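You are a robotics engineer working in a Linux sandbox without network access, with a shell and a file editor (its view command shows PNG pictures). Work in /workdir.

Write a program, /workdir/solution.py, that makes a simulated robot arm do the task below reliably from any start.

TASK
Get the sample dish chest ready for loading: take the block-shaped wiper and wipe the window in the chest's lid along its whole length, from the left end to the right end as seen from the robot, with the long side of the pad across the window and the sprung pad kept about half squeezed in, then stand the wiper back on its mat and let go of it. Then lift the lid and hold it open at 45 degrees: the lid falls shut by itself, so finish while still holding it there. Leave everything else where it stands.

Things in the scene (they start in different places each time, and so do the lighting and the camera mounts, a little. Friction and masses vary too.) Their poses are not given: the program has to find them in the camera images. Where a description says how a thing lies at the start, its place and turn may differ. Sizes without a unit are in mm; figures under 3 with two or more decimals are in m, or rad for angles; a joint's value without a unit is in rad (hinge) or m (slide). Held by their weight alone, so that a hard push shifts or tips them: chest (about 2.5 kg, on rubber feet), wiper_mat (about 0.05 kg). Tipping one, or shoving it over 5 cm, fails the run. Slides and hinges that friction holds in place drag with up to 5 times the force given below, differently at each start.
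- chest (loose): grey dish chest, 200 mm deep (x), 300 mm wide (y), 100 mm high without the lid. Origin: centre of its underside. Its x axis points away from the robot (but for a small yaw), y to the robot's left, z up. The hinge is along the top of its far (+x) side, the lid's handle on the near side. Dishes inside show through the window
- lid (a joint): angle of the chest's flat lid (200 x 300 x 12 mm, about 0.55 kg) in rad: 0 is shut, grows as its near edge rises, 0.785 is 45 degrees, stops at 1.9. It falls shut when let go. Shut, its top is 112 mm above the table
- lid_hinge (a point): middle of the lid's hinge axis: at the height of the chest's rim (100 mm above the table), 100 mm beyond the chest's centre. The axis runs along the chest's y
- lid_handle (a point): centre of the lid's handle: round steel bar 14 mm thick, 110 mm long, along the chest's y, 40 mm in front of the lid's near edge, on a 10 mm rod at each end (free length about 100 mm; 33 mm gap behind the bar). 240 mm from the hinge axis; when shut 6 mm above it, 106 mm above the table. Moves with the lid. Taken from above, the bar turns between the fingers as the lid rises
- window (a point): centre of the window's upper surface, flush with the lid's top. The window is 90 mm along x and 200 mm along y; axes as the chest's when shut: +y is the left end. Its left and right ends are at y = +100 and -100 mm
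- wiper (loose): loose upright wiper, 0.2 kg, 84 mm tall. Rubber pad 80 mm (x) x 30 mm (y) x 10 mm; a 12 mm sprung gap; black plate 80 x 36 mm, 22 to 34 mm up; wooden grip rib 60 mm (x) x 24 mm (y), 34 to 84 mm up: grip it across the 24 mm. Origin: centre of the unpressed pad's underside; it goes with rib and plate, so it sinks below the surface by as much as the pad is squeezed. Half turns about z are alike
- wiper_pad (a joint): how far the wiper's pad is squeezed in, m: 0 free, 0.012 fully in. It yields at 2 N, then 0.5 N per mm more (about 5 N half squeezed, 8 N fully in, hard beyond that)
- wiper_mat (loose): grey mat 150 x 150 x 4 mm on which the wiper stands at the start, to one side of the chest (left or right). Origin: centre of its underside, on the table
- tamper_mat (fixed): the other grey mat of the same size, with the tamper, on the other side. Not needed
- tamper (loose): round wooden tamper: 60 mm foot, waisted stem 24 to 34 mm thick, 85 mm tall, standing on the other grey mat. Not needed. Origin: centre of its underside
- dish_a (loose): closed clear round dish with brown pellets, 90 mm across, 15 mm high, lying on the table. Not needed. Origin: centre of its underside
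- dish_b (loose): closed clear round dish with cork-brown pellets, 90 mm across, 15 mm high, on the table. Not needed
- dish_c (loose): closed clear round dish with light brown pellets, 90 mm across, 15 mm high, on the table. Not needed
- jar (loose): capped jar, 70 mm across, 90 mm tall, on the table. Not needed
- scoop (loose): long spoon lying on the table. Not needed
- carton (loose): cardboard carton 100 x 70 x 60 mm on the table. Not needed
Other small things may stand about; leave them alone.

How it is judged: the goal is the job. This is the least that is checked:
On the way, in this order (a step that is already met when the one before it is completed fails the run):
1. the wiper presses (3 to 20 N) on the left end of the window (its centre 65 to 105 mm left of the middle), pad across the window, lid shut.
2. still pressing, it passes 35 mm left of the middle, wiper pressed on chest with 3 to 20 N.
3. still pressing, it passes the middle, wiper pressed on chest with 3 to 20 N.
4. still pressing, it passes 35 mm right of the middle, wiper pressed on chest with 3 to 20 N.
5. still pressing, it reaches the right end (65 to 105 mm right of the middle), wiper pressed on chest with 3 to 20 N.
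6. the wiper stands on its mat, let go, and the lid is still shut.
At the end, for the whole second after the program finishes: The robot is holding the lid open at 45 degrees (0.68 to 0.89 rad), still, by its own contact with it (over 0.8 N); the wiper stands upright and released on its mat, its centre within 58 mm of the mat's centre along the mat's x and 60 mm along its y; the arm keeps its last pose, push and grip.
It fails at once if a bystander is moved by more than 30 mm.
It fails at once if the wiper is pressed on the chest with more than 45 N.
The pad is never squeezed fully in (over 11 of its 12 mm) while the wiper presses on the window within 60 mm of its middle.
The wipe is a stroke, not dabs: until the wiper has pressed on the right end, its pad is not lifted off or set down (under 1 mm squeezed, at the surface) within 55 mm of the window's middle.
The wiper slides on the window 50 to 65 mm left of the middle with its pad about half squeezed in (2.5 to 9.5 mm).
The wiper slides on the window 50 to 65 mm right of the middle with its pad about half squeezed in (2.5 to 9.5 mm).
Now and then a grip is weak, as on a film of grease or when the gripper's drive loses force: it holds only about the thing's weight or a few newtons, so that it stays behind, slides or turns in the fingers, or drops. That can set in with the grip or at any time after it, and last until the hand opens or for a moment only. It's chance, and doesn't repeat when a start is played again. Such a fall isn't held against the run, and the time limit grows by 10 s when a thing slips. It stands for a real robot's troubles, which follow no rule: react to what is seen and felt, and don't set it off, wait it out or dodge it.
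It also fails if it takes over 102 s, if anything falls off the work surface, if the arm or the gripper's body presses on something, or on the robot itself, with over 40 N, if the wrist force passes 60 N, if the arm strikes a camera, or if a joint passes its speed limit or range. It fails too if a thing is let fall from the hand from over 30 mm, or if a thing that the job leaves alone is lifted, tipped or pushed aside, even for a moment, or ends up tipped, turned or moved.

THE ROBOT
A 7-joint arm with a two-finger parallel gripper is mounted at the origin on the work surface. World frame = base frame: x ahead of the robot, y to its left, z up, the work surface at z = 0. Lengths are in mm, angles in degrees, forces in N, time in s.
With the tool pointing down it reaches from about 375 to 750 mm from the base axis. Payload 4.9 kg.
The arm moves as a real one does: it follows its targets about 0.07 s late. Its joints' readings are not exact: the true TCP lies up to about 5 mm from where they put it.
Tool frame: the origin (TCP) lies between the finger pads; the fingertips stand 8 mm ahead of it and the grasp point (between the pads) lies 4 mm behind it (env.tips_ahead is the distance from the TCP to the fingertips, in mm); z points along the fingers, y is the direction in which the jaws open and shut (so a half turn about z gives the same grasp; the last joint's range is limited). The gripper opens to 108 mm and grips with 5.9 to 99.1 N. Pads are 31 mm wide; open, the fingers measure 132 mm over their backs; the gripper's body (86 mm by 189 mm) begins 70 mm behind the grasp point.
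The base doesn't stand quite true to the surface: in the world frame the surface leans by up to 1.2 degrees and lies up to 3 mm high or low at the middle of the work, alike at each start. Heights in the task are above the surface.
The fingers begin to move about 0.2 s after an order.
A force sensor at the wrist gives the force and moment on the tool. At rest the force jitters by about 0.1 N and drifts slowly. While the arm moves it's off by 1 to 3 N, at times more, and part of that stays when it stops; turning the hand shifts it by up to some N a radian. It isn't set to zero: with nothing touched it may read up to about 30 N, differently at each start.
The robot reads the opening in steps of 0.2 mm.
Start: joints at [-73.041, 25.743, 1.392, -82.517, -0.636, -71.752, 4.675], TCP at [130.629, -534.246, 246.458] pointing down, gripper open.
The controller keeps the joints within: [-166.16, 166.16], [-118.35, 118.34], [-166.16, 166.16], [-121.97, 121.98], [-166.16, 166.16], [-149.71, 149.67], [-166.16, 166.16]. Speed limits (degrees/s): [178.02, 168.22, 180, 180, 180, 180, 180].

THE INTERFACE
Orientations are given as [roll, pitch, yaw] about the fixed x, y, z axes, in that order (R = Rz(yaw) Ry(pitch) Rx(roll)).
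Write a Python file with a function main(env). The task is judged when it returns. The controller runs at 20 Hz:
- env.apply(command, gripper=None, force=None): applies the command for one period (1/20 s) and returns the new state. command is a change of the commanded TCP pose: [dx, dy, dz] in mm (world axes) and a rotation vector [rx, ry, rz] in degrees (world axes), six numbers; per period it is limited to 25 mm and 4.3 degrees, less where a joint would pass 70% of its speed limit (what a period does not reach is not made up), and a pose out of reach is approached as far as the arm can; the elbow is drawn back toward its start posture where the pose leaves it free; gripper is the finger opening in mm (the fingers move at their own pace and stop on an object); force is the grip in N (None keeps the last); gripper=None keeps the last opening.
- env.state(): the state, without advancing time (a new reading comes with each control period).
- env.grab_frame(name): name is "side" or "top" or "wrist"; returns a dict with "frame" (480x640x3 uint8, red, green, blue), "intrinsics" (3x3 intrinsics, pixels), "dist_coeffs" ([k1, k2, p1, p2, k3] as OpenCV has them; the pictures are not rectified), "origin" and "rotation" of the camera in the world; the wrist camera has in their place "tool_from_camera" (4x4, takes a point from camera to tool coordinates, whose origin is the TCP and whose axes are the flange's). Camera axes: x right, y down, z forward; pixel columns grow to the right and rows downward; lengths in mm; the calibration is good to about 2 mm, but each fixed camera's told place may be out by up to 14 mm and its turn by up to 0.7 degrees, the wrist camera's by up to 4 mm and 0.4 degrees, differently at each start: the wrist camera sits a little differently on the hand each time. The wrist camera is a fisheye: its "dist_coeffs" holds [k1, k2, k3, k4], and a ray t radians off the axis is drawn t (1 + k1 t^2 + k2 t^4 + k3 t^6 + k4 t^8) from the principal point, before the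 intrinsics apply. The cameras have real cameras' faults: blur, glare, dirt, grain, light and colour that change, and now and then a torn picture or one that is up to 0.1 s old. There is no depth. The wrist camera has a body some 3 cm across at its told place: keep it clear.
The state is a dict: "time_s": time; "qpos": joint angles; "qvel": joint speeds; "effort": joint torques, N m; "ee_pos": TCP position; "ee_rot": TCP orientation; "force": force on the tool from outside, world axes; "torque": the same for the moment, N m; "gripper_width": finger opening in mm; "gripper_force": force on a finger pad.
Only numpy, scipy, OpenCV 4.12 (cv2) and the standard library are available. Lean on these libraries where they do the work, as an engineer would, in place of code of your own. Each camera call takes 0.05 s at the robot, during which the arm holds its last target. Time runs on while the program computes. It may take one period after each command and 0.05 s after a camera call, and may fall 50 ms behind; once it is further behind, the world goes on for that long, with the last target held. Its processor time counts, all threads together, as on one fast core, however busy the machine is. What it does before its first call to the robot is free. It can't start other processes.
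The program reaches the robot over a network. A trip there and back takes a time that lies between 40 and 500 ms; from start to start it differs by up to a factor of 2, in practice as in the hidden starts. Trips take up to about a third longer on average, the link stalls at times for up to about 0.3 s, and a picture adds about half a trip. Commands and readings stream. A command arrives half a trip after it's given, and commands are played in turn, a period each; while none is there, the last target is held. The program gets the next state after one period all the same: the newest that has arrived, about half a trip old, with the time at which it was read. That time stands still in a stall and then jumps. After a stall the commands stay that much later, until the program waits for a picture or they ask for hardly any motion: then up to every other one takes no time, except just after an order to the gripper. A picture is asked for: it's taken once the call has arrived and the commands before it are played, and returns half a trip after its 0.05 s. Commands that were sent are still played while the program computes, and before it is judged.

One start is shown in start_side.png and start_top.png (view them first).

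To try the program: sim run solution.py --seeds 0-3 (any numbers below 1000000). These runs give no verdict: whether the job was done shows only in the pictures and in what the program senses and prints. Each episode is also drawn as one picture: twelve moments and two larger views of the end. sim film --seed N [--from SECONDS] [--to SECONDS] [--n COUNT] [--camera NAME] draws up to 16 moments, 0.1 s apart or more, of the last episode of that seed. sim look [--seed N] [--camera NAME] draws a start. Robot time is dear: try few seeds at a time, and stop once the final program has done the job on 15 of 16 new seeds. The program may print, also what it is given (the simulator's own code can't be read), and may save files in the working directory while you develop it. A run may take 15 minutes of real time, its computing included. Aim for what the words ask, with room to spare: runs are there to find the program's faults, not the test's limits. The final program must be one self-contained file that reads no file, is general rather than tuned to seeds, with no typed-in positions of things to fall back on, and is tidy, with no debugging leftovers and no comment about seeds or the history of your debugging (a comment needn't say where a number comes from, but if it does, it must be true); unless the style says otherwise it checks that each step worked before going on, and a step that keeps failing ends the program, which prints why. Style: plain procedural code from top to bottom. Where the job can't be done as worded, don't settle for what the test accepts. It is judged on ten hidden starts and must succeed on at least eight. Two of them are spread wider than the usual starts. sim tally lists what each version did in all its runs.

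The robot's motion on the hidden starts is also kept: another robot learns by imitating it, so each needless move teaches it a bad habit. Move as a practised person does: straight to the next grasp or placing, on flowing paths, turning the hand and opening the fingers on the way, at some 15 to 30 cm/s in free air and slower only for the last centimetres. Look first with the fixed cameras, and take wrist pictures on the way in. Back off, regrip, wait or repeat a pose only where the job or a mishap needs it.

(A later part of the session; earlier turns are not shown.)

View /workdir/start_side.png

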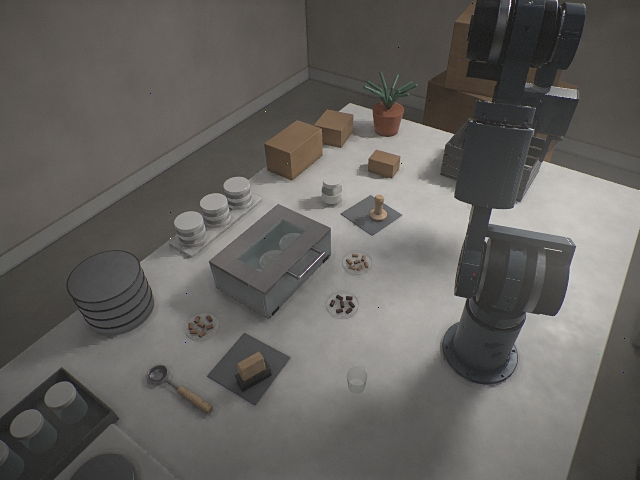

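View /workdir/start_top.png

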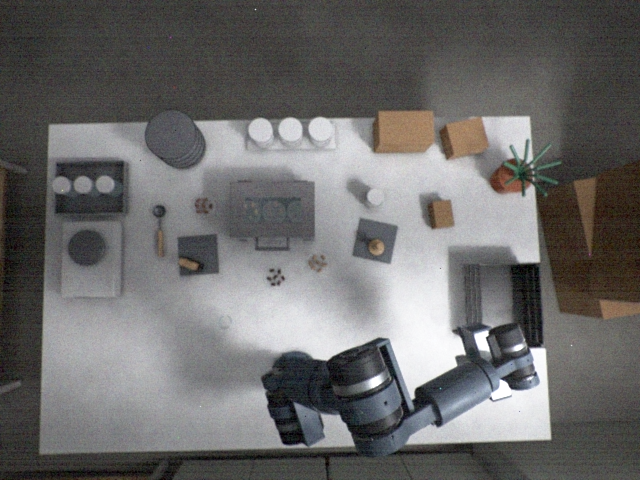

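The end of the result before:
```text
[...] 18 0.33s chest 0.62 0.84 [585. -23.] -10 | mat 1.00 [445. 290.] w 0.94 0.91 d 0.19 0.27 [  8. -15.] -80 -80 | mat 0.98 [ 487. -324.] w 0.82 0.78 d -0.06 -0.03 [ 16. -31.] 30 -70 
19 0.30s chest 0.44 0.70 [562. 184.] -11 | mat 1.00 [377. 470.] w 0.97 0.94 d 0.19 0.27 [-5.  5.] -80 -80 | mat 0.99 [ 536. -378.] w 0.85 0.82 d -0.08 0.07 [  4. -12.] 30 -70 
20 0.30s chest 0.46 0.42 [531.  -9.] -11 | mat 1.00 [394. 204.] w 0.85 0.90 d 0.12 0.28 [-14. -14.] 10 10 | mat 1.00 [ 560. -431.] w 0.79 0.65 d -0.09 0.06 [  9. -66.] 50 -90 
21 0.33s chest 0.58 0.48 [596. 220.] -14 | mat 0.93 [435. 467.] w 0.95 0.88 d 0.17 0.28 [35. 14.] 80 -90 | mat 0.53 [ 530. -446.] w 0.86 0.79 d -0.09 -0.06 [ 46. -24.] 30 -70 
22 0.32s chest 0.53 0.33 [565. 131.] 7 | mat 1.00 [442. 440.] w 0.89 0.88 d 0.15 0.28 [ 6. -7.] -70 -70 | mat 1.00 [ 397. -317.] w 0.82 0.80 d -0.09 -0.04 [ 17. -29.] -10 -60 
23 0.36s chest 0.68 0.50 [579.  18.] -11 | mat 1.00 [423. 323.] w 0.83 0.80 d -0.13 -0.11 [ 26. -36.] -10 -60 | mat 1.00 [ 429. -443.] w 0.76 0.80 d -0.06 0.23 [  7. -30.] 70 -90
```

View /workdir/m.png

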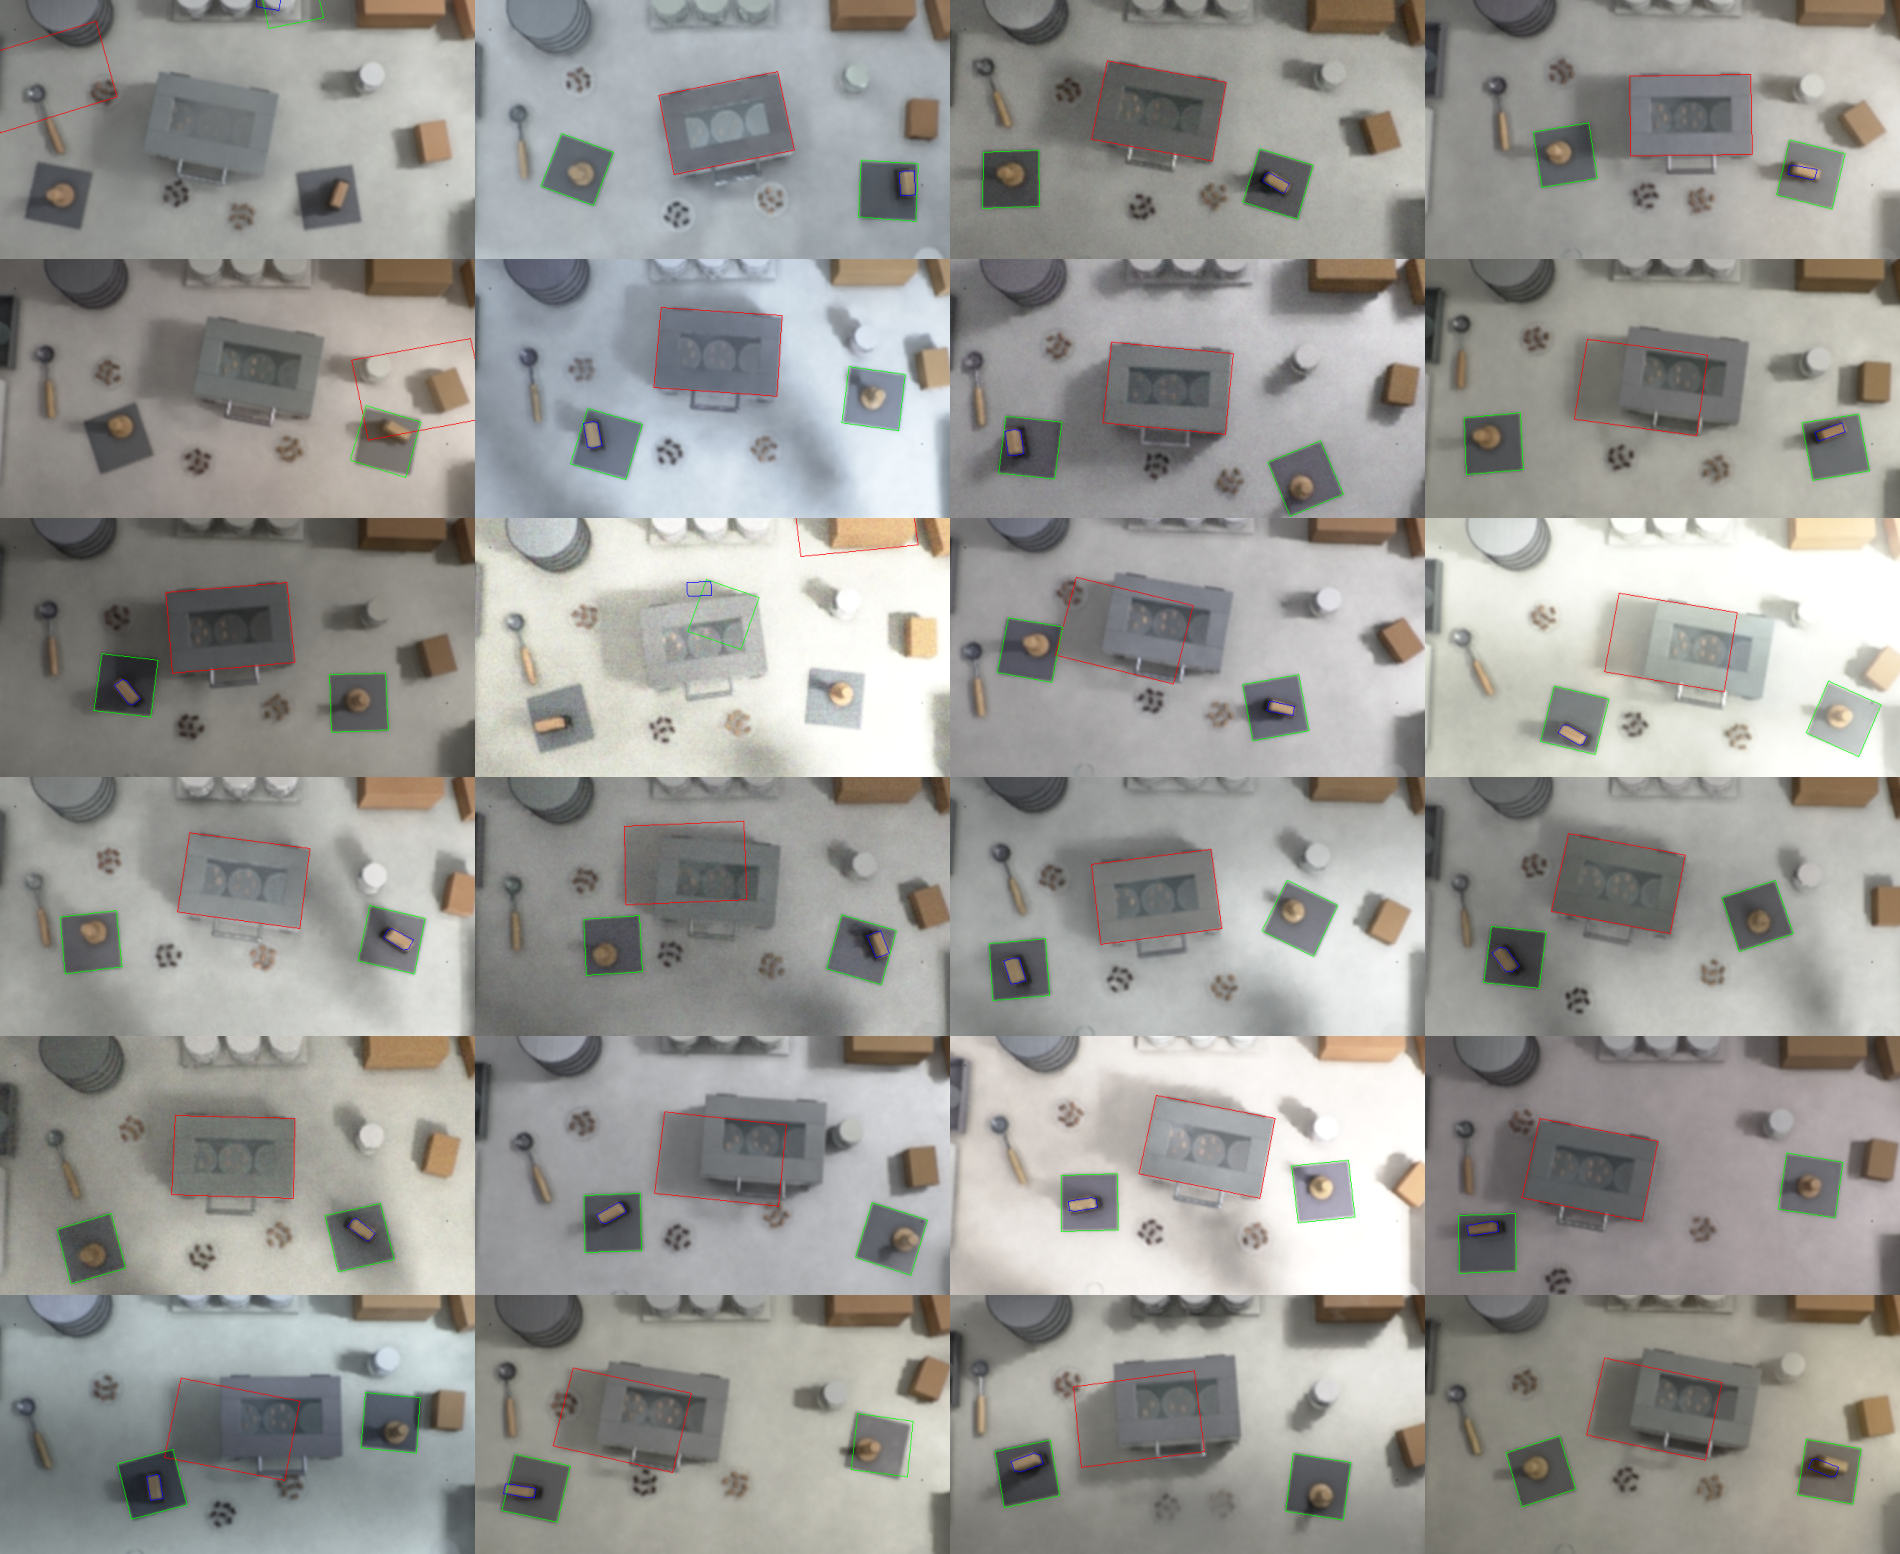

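```bash
cd /workdir; python3 - <<'E'
s=open('dev/vis.py').read()
a=s.index('def find_dark_rectangle'); b=s.index('def disc')
s=s[:a]+'''def plan_picture(view, centre, cells, height):
    """The picture as seen from straight above: the level plane at `height`, CELL mm to the pixel."""
    ticks = (np.arange(cells // 8) * 8 + 3.5 - (cells - 1) / 2) * CELL
    x, y = np.meshgrid(ticks + centre[0], ticks + centre[1])
    pixels = project(view, np.dstack([x, y, np.full_like(x, height)])).reshape(*x.shape, 2)
    pixels = cv2.resize(pixels.astype(np.float32), (cells, cells))
    plan = cv2.remap(np.log(view["image"] + np.float32(0.1)), pixels, None, cv2.INTER_LINEAR,
                     borderMode=cv2.BORDER_REPLICATE)
    return cv2.GaussianBlur(plan, (0, 0), 0.8)


def rectangle_scores(plan, yaw, sizes):
    """How well concentric rectangles fit at each pixel of a plan picture that is turned by `yaw`."""
    middle = (len(plan) - 1) / 2
    turned = cv2.warpAffine(plan, cv2.getRotationMatrix2D((middle, middle), float(yaw), 1.0), plan.shape[:2],
                            borderMode=cv2.BORDER_REPLICATE)
    total = 0
    for axis in (0, 1):
        slope = cv2.Sobel(turned, -1, 1 - axis, axis)
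        steepness = cv2.transform(slope ** 2 + cv2.Sobel(turned, -1, axis, 1 - axis) ** 2, np.ones((1, 3)))
        slope /= np.sqrt(steepness + 0.05)[..., None]
        for size in sizes:
            length, offset = int(size[1 - axis] / CELL) | 1, round(size[axis] / 2 / CELL)
            line = cv2.blur(slope, (length, 1) if axis else (1, length))
            line = cv2.dilate(np.sqrt(cv2.transform(line ** 2, np.ones((1, 3)))), None)
            total += np.roll(line, offset, 1 - axis) + np.roll(line, -offset, 1 - axis)
    return cv2.blur(total, (3, 3)) / (4 * len(sizes))


def find_rectangles(top, side, centre, reach, height, sizes, yaws):
    """Best (score, pose) of level concentric rectangles in the top picture that the side picture bears out."""
    cells = 8 * int(2 * reach / CELL / 8 + 1)
    plans = [plan_picture(view, centre, cells, height) for view in (top, side)]
    disagreement = np.ones((int(70 / CELL) | 1,) * 2, np.uint8)
    best = (-np.inf, None)
    for yaw in yaws:
        from_top, from_side = (rectangle_scores(plan, yaw, sizes) for plan in plans)
        _, score, _, where = cv2.minMaxLoc(0.6 * from_top + 0.4 * cv2.dilate(from_side, disagreement))
        if score > best[0]:
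            shift = (np.array(where) - (cells - 1) / 2) * CELL
            best = (score, pose([*centre[:2], 0], [0, 0, yaw]) @ pose([*shift, 0]))
    return best


'''+s[b:]
s=s.replace('UP = np','CELL = 4.0\nUP = np')
s=s.replace("find_dark_rectangle(top, (560, 0), 400, LID_TOP, (200, 300), np.arange(-36, 37, 3), 12)","find_rectangles(top, side, (560, 0), 420, LID_TOP, [(200, 300), (90, 200)], np.arange(-36, 37, 3))")
s=s.replace("find_dark_rectangle(top, chest[:3, 3] + [-100, sign * 370, 0], 290, MAT_TOP, (150, 150), np.arange(-45, 45, 4), 0)","find_rectangles(top, side, chest[:3, 3] + [-100, sign * 400, 0], 300, MAT_TOP, [(150, 150)], np.arange(-45, 45, 5))")
s=s.replace('''    grey = patch.mean(axis=2)
    ground = np.median(grey[slack:-slack, slack:-slack]) + 0.01
''','''    patch /= np.median(patch[slack:-slack, slack:-slack], axis=(0, 1)) + 0.03
    grey = patch.mean(axis=2)
''').replace("/ (grey + 0.15) / 0.35","/ (grey + 0.4) / 0.35").replace("1 - grey / ground","0.9 - grey")
open('dev/vis.py','w').write(s)
E
python3 dev/t1.py
```

View /workdir/m.png

```text
0 0.42s chest 0.85 0.89 [579.  59.] -12 | mat 0.98 [410. 470.] w 0.81 0.80 d -0.18 -0.12 [ 37. -29.] -10 -50 | mat 0.94 [ 393. -232.] w 0.87 0.85 d 0.11 0.19 [ 21. -24.] -20 -30 
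1 0.40s chest 0.87 0.87 [564. -13.] 10 | mat 0.98 [465. 384.] w 0.83 0.81 d -0.15 -0.13 [ 6. -4.] 0 -50 | mat 0.96 [ 392. -429.] w 0.95 0.92 d 0.14 0.27 [ 1. 17.] 0 0 
2 0.39s chest 0.83 0.86 [615.  71.] -10 | mat 0.98 [445. 473.] w 0.81 0.79 d -0.17 -0.16 [  9. -34.] 0 -50 | mat 0.97 [ 438. -236.] w 0.90 0.68 d 0.17 0.28 [ -1. -21.] 60 70 
3 0.39s chest 0.89 0.90 [575. -53.] 2 | mat 0.97 [473. 279.] w 0.81 0.78 d -0.16 -0.15 [  5. -34.] -30 -60 | mat 0.93 [ 441. -372.] w 0.92 0.93 d 0.13 0.41 [-2. -0.] 80 80 
4 0.38s chest 0.83 0.79 [609. -34.] -10 | mat 0.98 [432. 340.] w 0.81 0.81 d -0.17 -0.12 [ 11. -31.] -10 -60 | mat 0.95 [ 429. -369.] w 0.86 0.77 d 0.04 0.15 [ -1. -28.] 70 80 
5 0.39s chest 0.77 0.85 [638. -18.] -5 | mat 0.96 [421. 279.] w 0.97 0.92 d 0.16 0.28 [ 3. -7.] 10 10 | mat 0.97 [ 527. -422.] w 0.81 0.73 d -0.14 0.13 [ 10. -37.] 40 -70 
6 0.37s chest 0.90 0.88 [561.  38.] -3 | mat 0.97 [412. 404.] w 0.95 0.92 d 0.16 0.26 [-13. -16.] 10 10 | mat 0.97 [ 340. -315.] w 0.84 0.81 d -0.13 -0.09 [ 14. -34.] -30 -60 
7 0.36s chest 0.88 0.85 [590. -31.] -6 | mat 0.98 [407. 464.] w 0.80 0.79 d -0.17 -0.15 [  6. -42.] 0 -50 | mat 0.96 [ 430. -427.] w 0.93 0.73 d 0.17 0.32 [  5. -32.] -70 -70 
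8 0.36s chest 0.88 0.82 [604.   5.] 6 | mat 0.96 [463. 279.] w 0.91 0.95 d 0.09 0.28 [11.  9.] 40 40 | mat 0.96 [ 430. -333.] w 0.81 0.80 d -0.16 -0.08 [15. -6.] 0 -70 
9 0.36s chest 0.81 0.88 [592.  28.] 6 | mat 0.97 [411. 416.] w 0.95 0.85 d 0.16 0.29 [ 27. -17.] -80 -80 | mat 0.95 [ 445. -309.] w 0.83 0.71 d -0.11 -0.03 [ 27. -53.] 20 -70 
10 0.37s chest 0.90 0.94 [595.  48.] -9 | mat 0.96 [528. 428.] w 0.79 0.80 d -0.17 -0.12 [ 14. -43.] -10 -50 | mat 0.96 [ 387. -231.] w 0.87 0.90 d 0.15 0.24 [  3. -24.] 80 80 
11 0.37s chest 0.85 0.86 [541. -99.] -10 | mat 0.97 [367. 259.] w 0.93 0.95 d 0.14 0.25 [-32.  -3.] 60 60 | mat 0.94 [ 364. -452.] w 0.85 0.78 d -0.10 0.09 [-22. -29.] 0 -80 
12 0.38s chest 0.72 0.88 [620. -10.] -7 | mat 0.97 [474. 396.] w 0.83 0.80 d -0.16 -0.15 [ 13. -28.] 0 -50 | mat 0.95 [ 485. -393.] w 0.94 0.88 d 0.17 0.50 [-9.  0.] 60 60 
13 0.37s chest 0.84 0.87 [629.   3.] -5 | mat 0.98 [477. 288.] w 0.83 0.81 d -0.14 -0.12 [ 38. -16.] -10 -60 | mat 0.96 [ 459. -372.] w 0.88 0.68 d 0.17 0.15 [26. -2.] 20 20 
14 0.37s chest 0.86 0.84 [557.  86.] 9 | mat 0.98 [364. 448.] w 0.97 0.94 d 0.17 0.26 [-11.   9.] 20 20 | mat 0.96 [ 520. -288.] w 0.85 0.80 d -0.12 -0.13 [-3. -9.] 30 -70 
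15 0.36s chest 0.76 0.83 [600. 137.] -10 | mat 0.98 [412. 422.] w 0.97 0.95 d 0.18 0.30 [8. 0.] 40 40 | mat 0.97 [ 533. -219.] w 0.85 0.82 d -0.14 -0.10 [ 23. -23.] 50 -50 
16 0.36s chest 0.77 0.83 [584.  14.] -3 | mat 0.98 [364. 405.] w 0.86 0.79 d -0.12 -0.17 [-10. -30.] 0 -60 | mat 0.95 [ 378. -305.] w 0.96 0.91 d 0.17 0.31 [-24.  -1.] 50 60 
17 0.36s chest 0.83 0.82 [600. -92.] -3 | mat 0.97 [386. 297.] w 0.95 0.95 d 0.15 0.22 [-12.  14.] -60 -60 | mat 0.95 [ 356. -430.] w 0.81 0.77 d -0.13 -0.11 [-2.  6.] -10 -60 
18 0.36s chest 0.76 0.82 [585. -23.] -10 | mat 0.98 [447. 287.] w 0.94 0.92 d 0.17 0.27 [  9. -17.] -80 -80 | mat 0.92 [ 487. -324.] w 0.82 0.77 d -0.11 -0.08 [ 14. -32.] 30 -70 
19 0.37s chest 0.84 0.75 [562. 184.] -11 | mat 0.96 [380. 470.] w 0.94 0.94 d 0.17 0.26 [-5.  5.] -80 -80 | mat 0.97 [ 533. -381.] w 0.84 0.78 d -0.12 0.02 [  5. -13.] 30 -70 
20 0.37s chest 0.87 0.87 [ 562. -130.] 1 | mat 0.97 [391. 203.] w 0.87 0.92 d 0.07 0.26 [-15. -12.] 10 10 | mat 0.88 [ 561. -433.] w 0.79 0.65 d -0.12 0.06 [  9. -64.] 30 -90 
21 0.37s chest 0.90 0.88 [618. 119.] -9 | mat 0.96 [437. 472.] w 0.95 0.82 d 0.15 0.29 [34. 16.] 80 80 | mat 0.97 [ 525. -430.] w 0.84 0.79 d -0.11 -0.02 [ 43. -22.] 20 -70 
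22 0.37s chest 0.88 0.89 [612.  37.] 3 | mat 0.97 [444. 443.] w 0.89 0.90 d 0.11 0.27 [ 5. -5.] -70 -70 | mat 0.97 [ 396. -316.] w 0.82 0.79 d -0.12 0.03 [ 17. -29.] -10 -60 
23 0.37s chest 0.86 0.82 [607. -86.] -10 | mat 0.97 [422. 319.] w 0.83 0.80 d -0.15 -0.12 [ 25. -36.] -10 -60 | mat 0.95 [ 428. -441.] w 0.83 0.77 d -0.01 0.22 [  5. -28.] 70 -90
```

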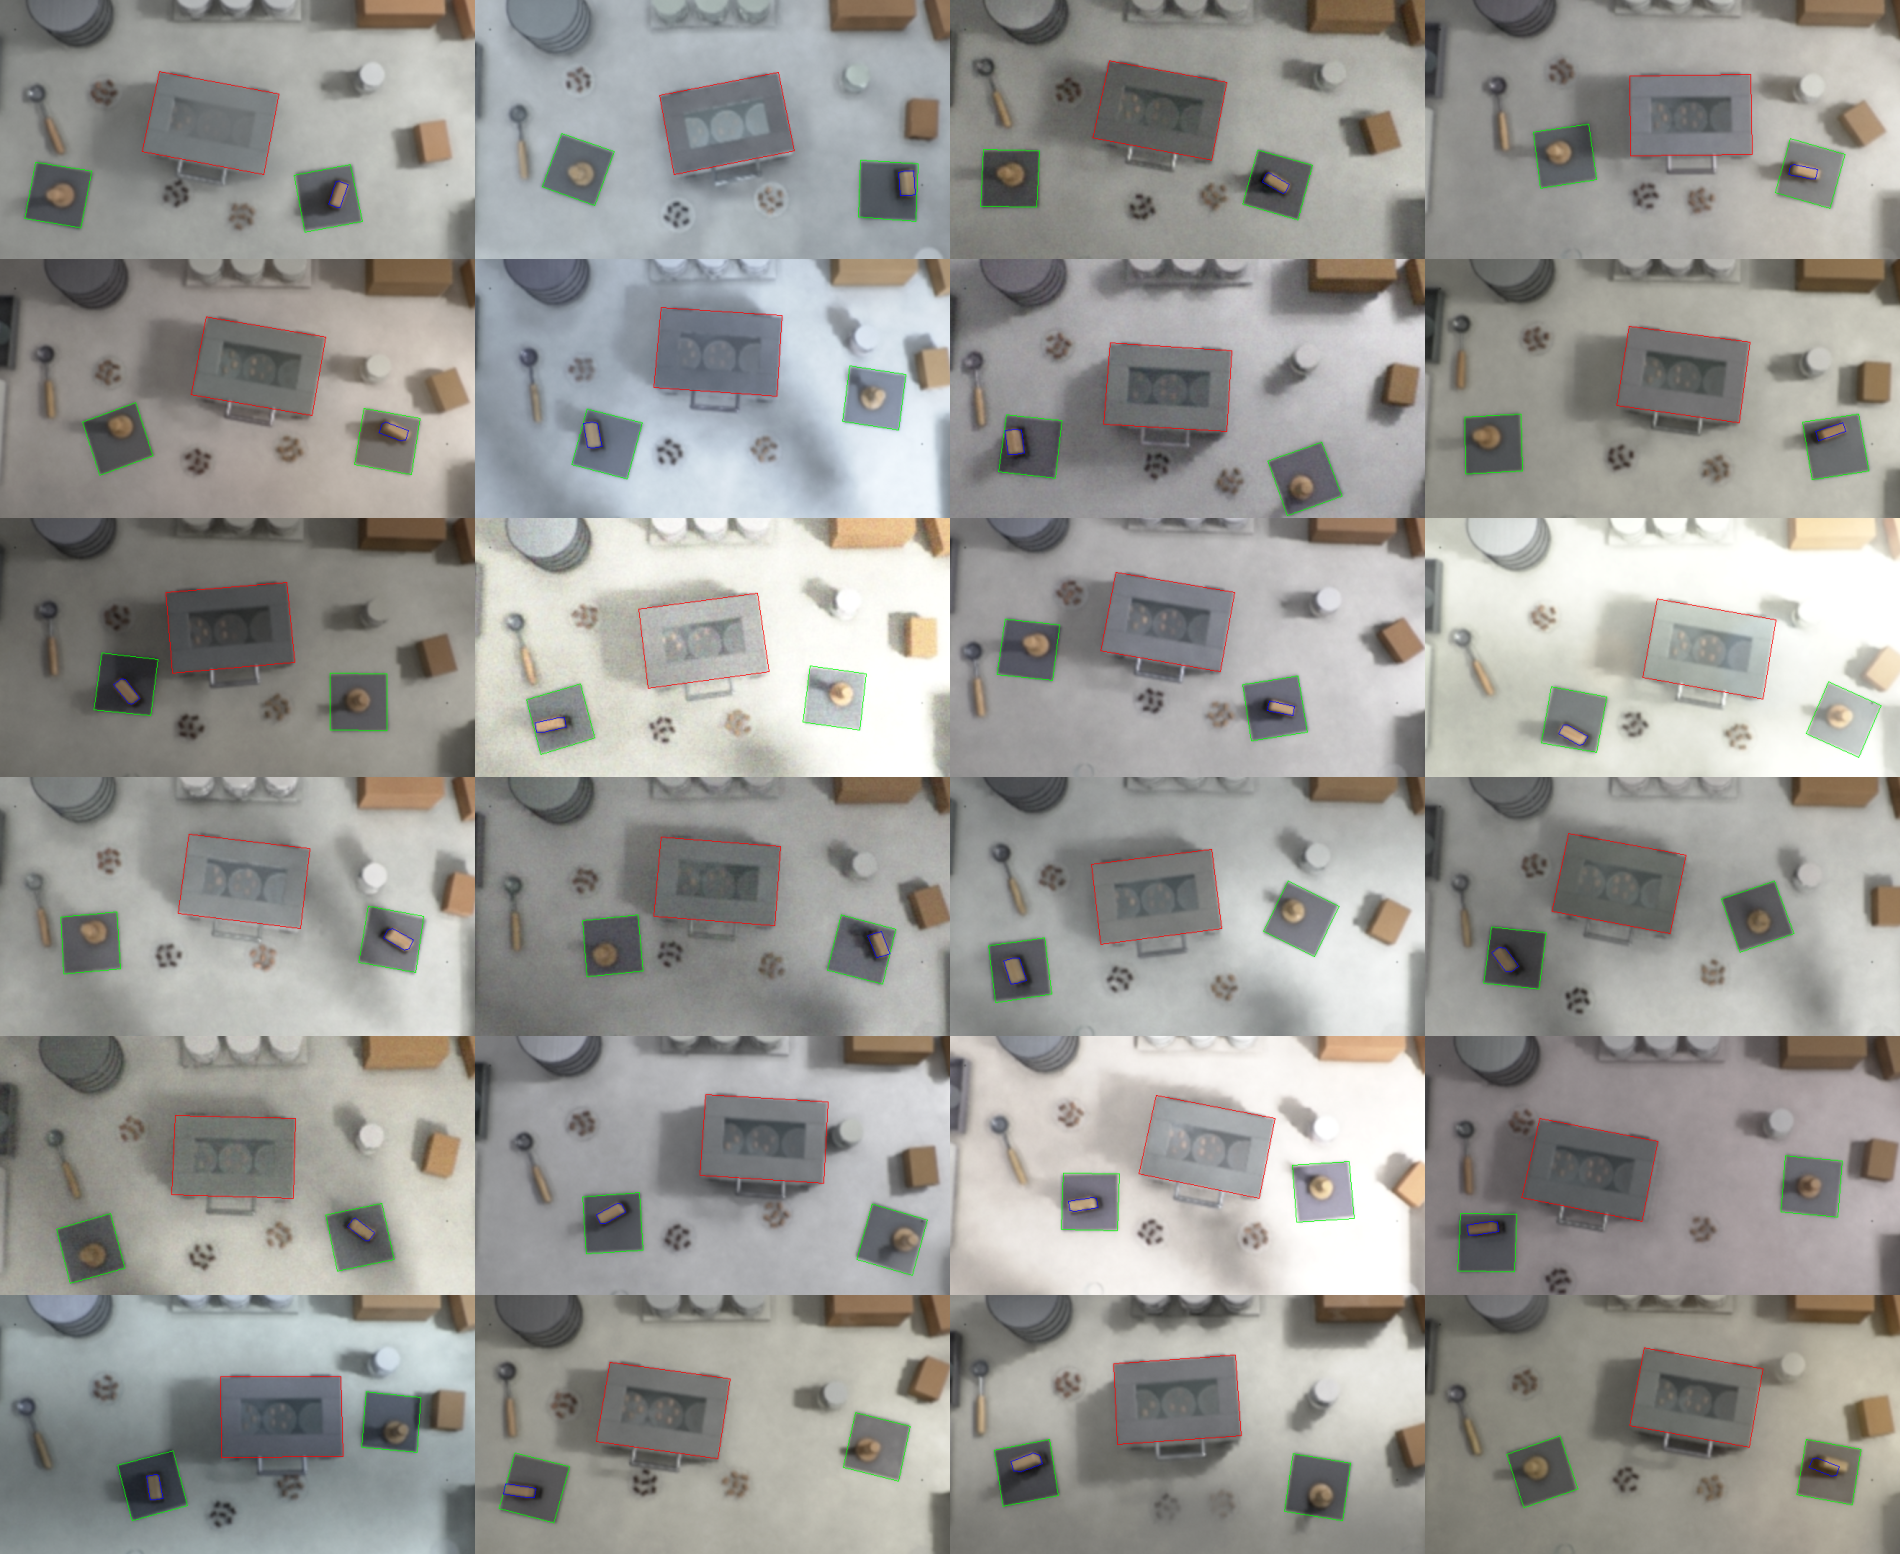

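```bash
cd /workdir; cat > dev/t2.py <<'E'
import sys,pickle,time; sys.path.insert(0,'/workdir/dev')
from vis import *
np.set_printoptions(precision=2,suppress=True,linewidth=200)
D=[pickle.load(open('/workdir/data/start%d.pkl'%i,'rb')) for i in range(24)]
V=[make_view(d['wrist'],np.eye(4)) for d in D]
E=[]
for s in (1,-1):
    E+=[((15.5,s*57,8),(15.5,s*63,8)),((15.5,s*64,6),(15.5,s*66,-45)),((13,s*53.7,7),(-13,s*53.7,7))]
Ts=[];acc=0
for v in V:
    sh,T=fit_edges(v,np.eye(4),E,[],1.5,[2,2,2,.25,.25,.25],[10,5,3])
    Ts.append(np.r_[T[:3,3],Rotation.from_matrix(T[:3,:3]).as_euler('xyz',degrees=True)]); print(round(sh,2),Ts[-1])
Ts=np.array(Ts);print(Ts.mean(0),Ts.std(0))
M=pose(Ts.mean(0)[:3],Ts.mean(0)[3:])
# mean picture on plane x=15.5 and z=8, 8 px per mm
y,z=np.meshgrid(np.arange(-80,80,.1),np.arange(15,-55,-.1)); y2,x2=np.meshgrid(np.arange(-80,80,.1),np.arange(25,-25,-.1))
P=np.vstack([np.dstack([0*y+15.5,y,z]),np.dstack([x2,y2,0*y2+8])])
for v,t in list(zip(V,Ts))[:8]:
    T=pose(t[:3],t[3:])@np.linalg.inv(M)
    acc=acc+cv2.remap(v['image'],project(v,transform(T,P)).reshape(*P.shape[:2],2).astype(np.float32),None,1)/8
im=np.clip(np.sqrt(acc)*220,0,255).astype(np.uint8)[...,::-1].copy()
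im[:,::100]=(0,0,255); im[50::100]=(0,0,255)
cv2.imwrite('m.png',im)
E
python3 dev/t2.py
```

View /workdir/m.png

```text
0.96 [-2.14  2.29 -4.75  0.28  0.02 -0.4 ]
1.0 [-1.25 -1.41 -2.89  0.08  0.01 -0.37]
1.0 [-2.45  2.   -2.39 -0.    0.02 -0.  ]
1.0 [ 0.56  1.26 -4.53  0.09  0.01 -0.29]
1.0 [ 1.24  1.29 -0.31  0.05  0.01 -0.44]
0.96 [-0.14  1.77 -1.26 -1.05  0.63  2.91]
1.0 [ 0.08  2.35 -5.17  0.07  0.01 -0.45]
1.0 [ 0.12  0.31 -3.53  0.04 -0.01 -0.38]
1.0 [-0.61  0.07 -3.44  0.01  0.   -0.01]
1.0 [ 0.56  3.11 -3.54  0.03  0.06 -0.08]
1.0 [-1.86 -1.33 -0.58  0.14  0.01 -0.33]
1.0 [-2.72  2.82 -1.63 -0.03  0.02  0.01]
1.0 [ 1.53  0.93 -5.08  0.06  0.   -0.05]
1.0 [ 0.34  3.62 -4.47 -0.02  0.05  0.01]
1.0 [-1.32  2.24 -3.42  0.06  0.03 -0.08]
1.0 [ 0.59 -2.32 -5.16  0.03 -0.   -0.01]
1.0 [-1.81  0.87 -4.73 -0.03  0.02  0.01]
1.0 [ 2.59  0.76 -5.27 -0.    0.01  0.02]
1.0 [-1.97  1.86 -4.4   0.03  0.02 -0.03]
1.0 [-0.44 -0.85 -2.47  0.02  0.07 -0.02]
1.0 [ 0.39  1.39 -4.24  0.02 -0.   -0.29]
1.0 [ 1.57  1.67 -3.58  0.01  0.01 -0.11]
1.0 [-1.02  1.89 -1.2   0.05  0.05 -0.36]
1.0 [-0.98  1.81 -6.39  0.01  0.   -0.03]
[-0.38  1.18 -3.52 -0.    0.04 -0.03] [1.37 1.45 1.6  0.23 0.12 0.64]
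```

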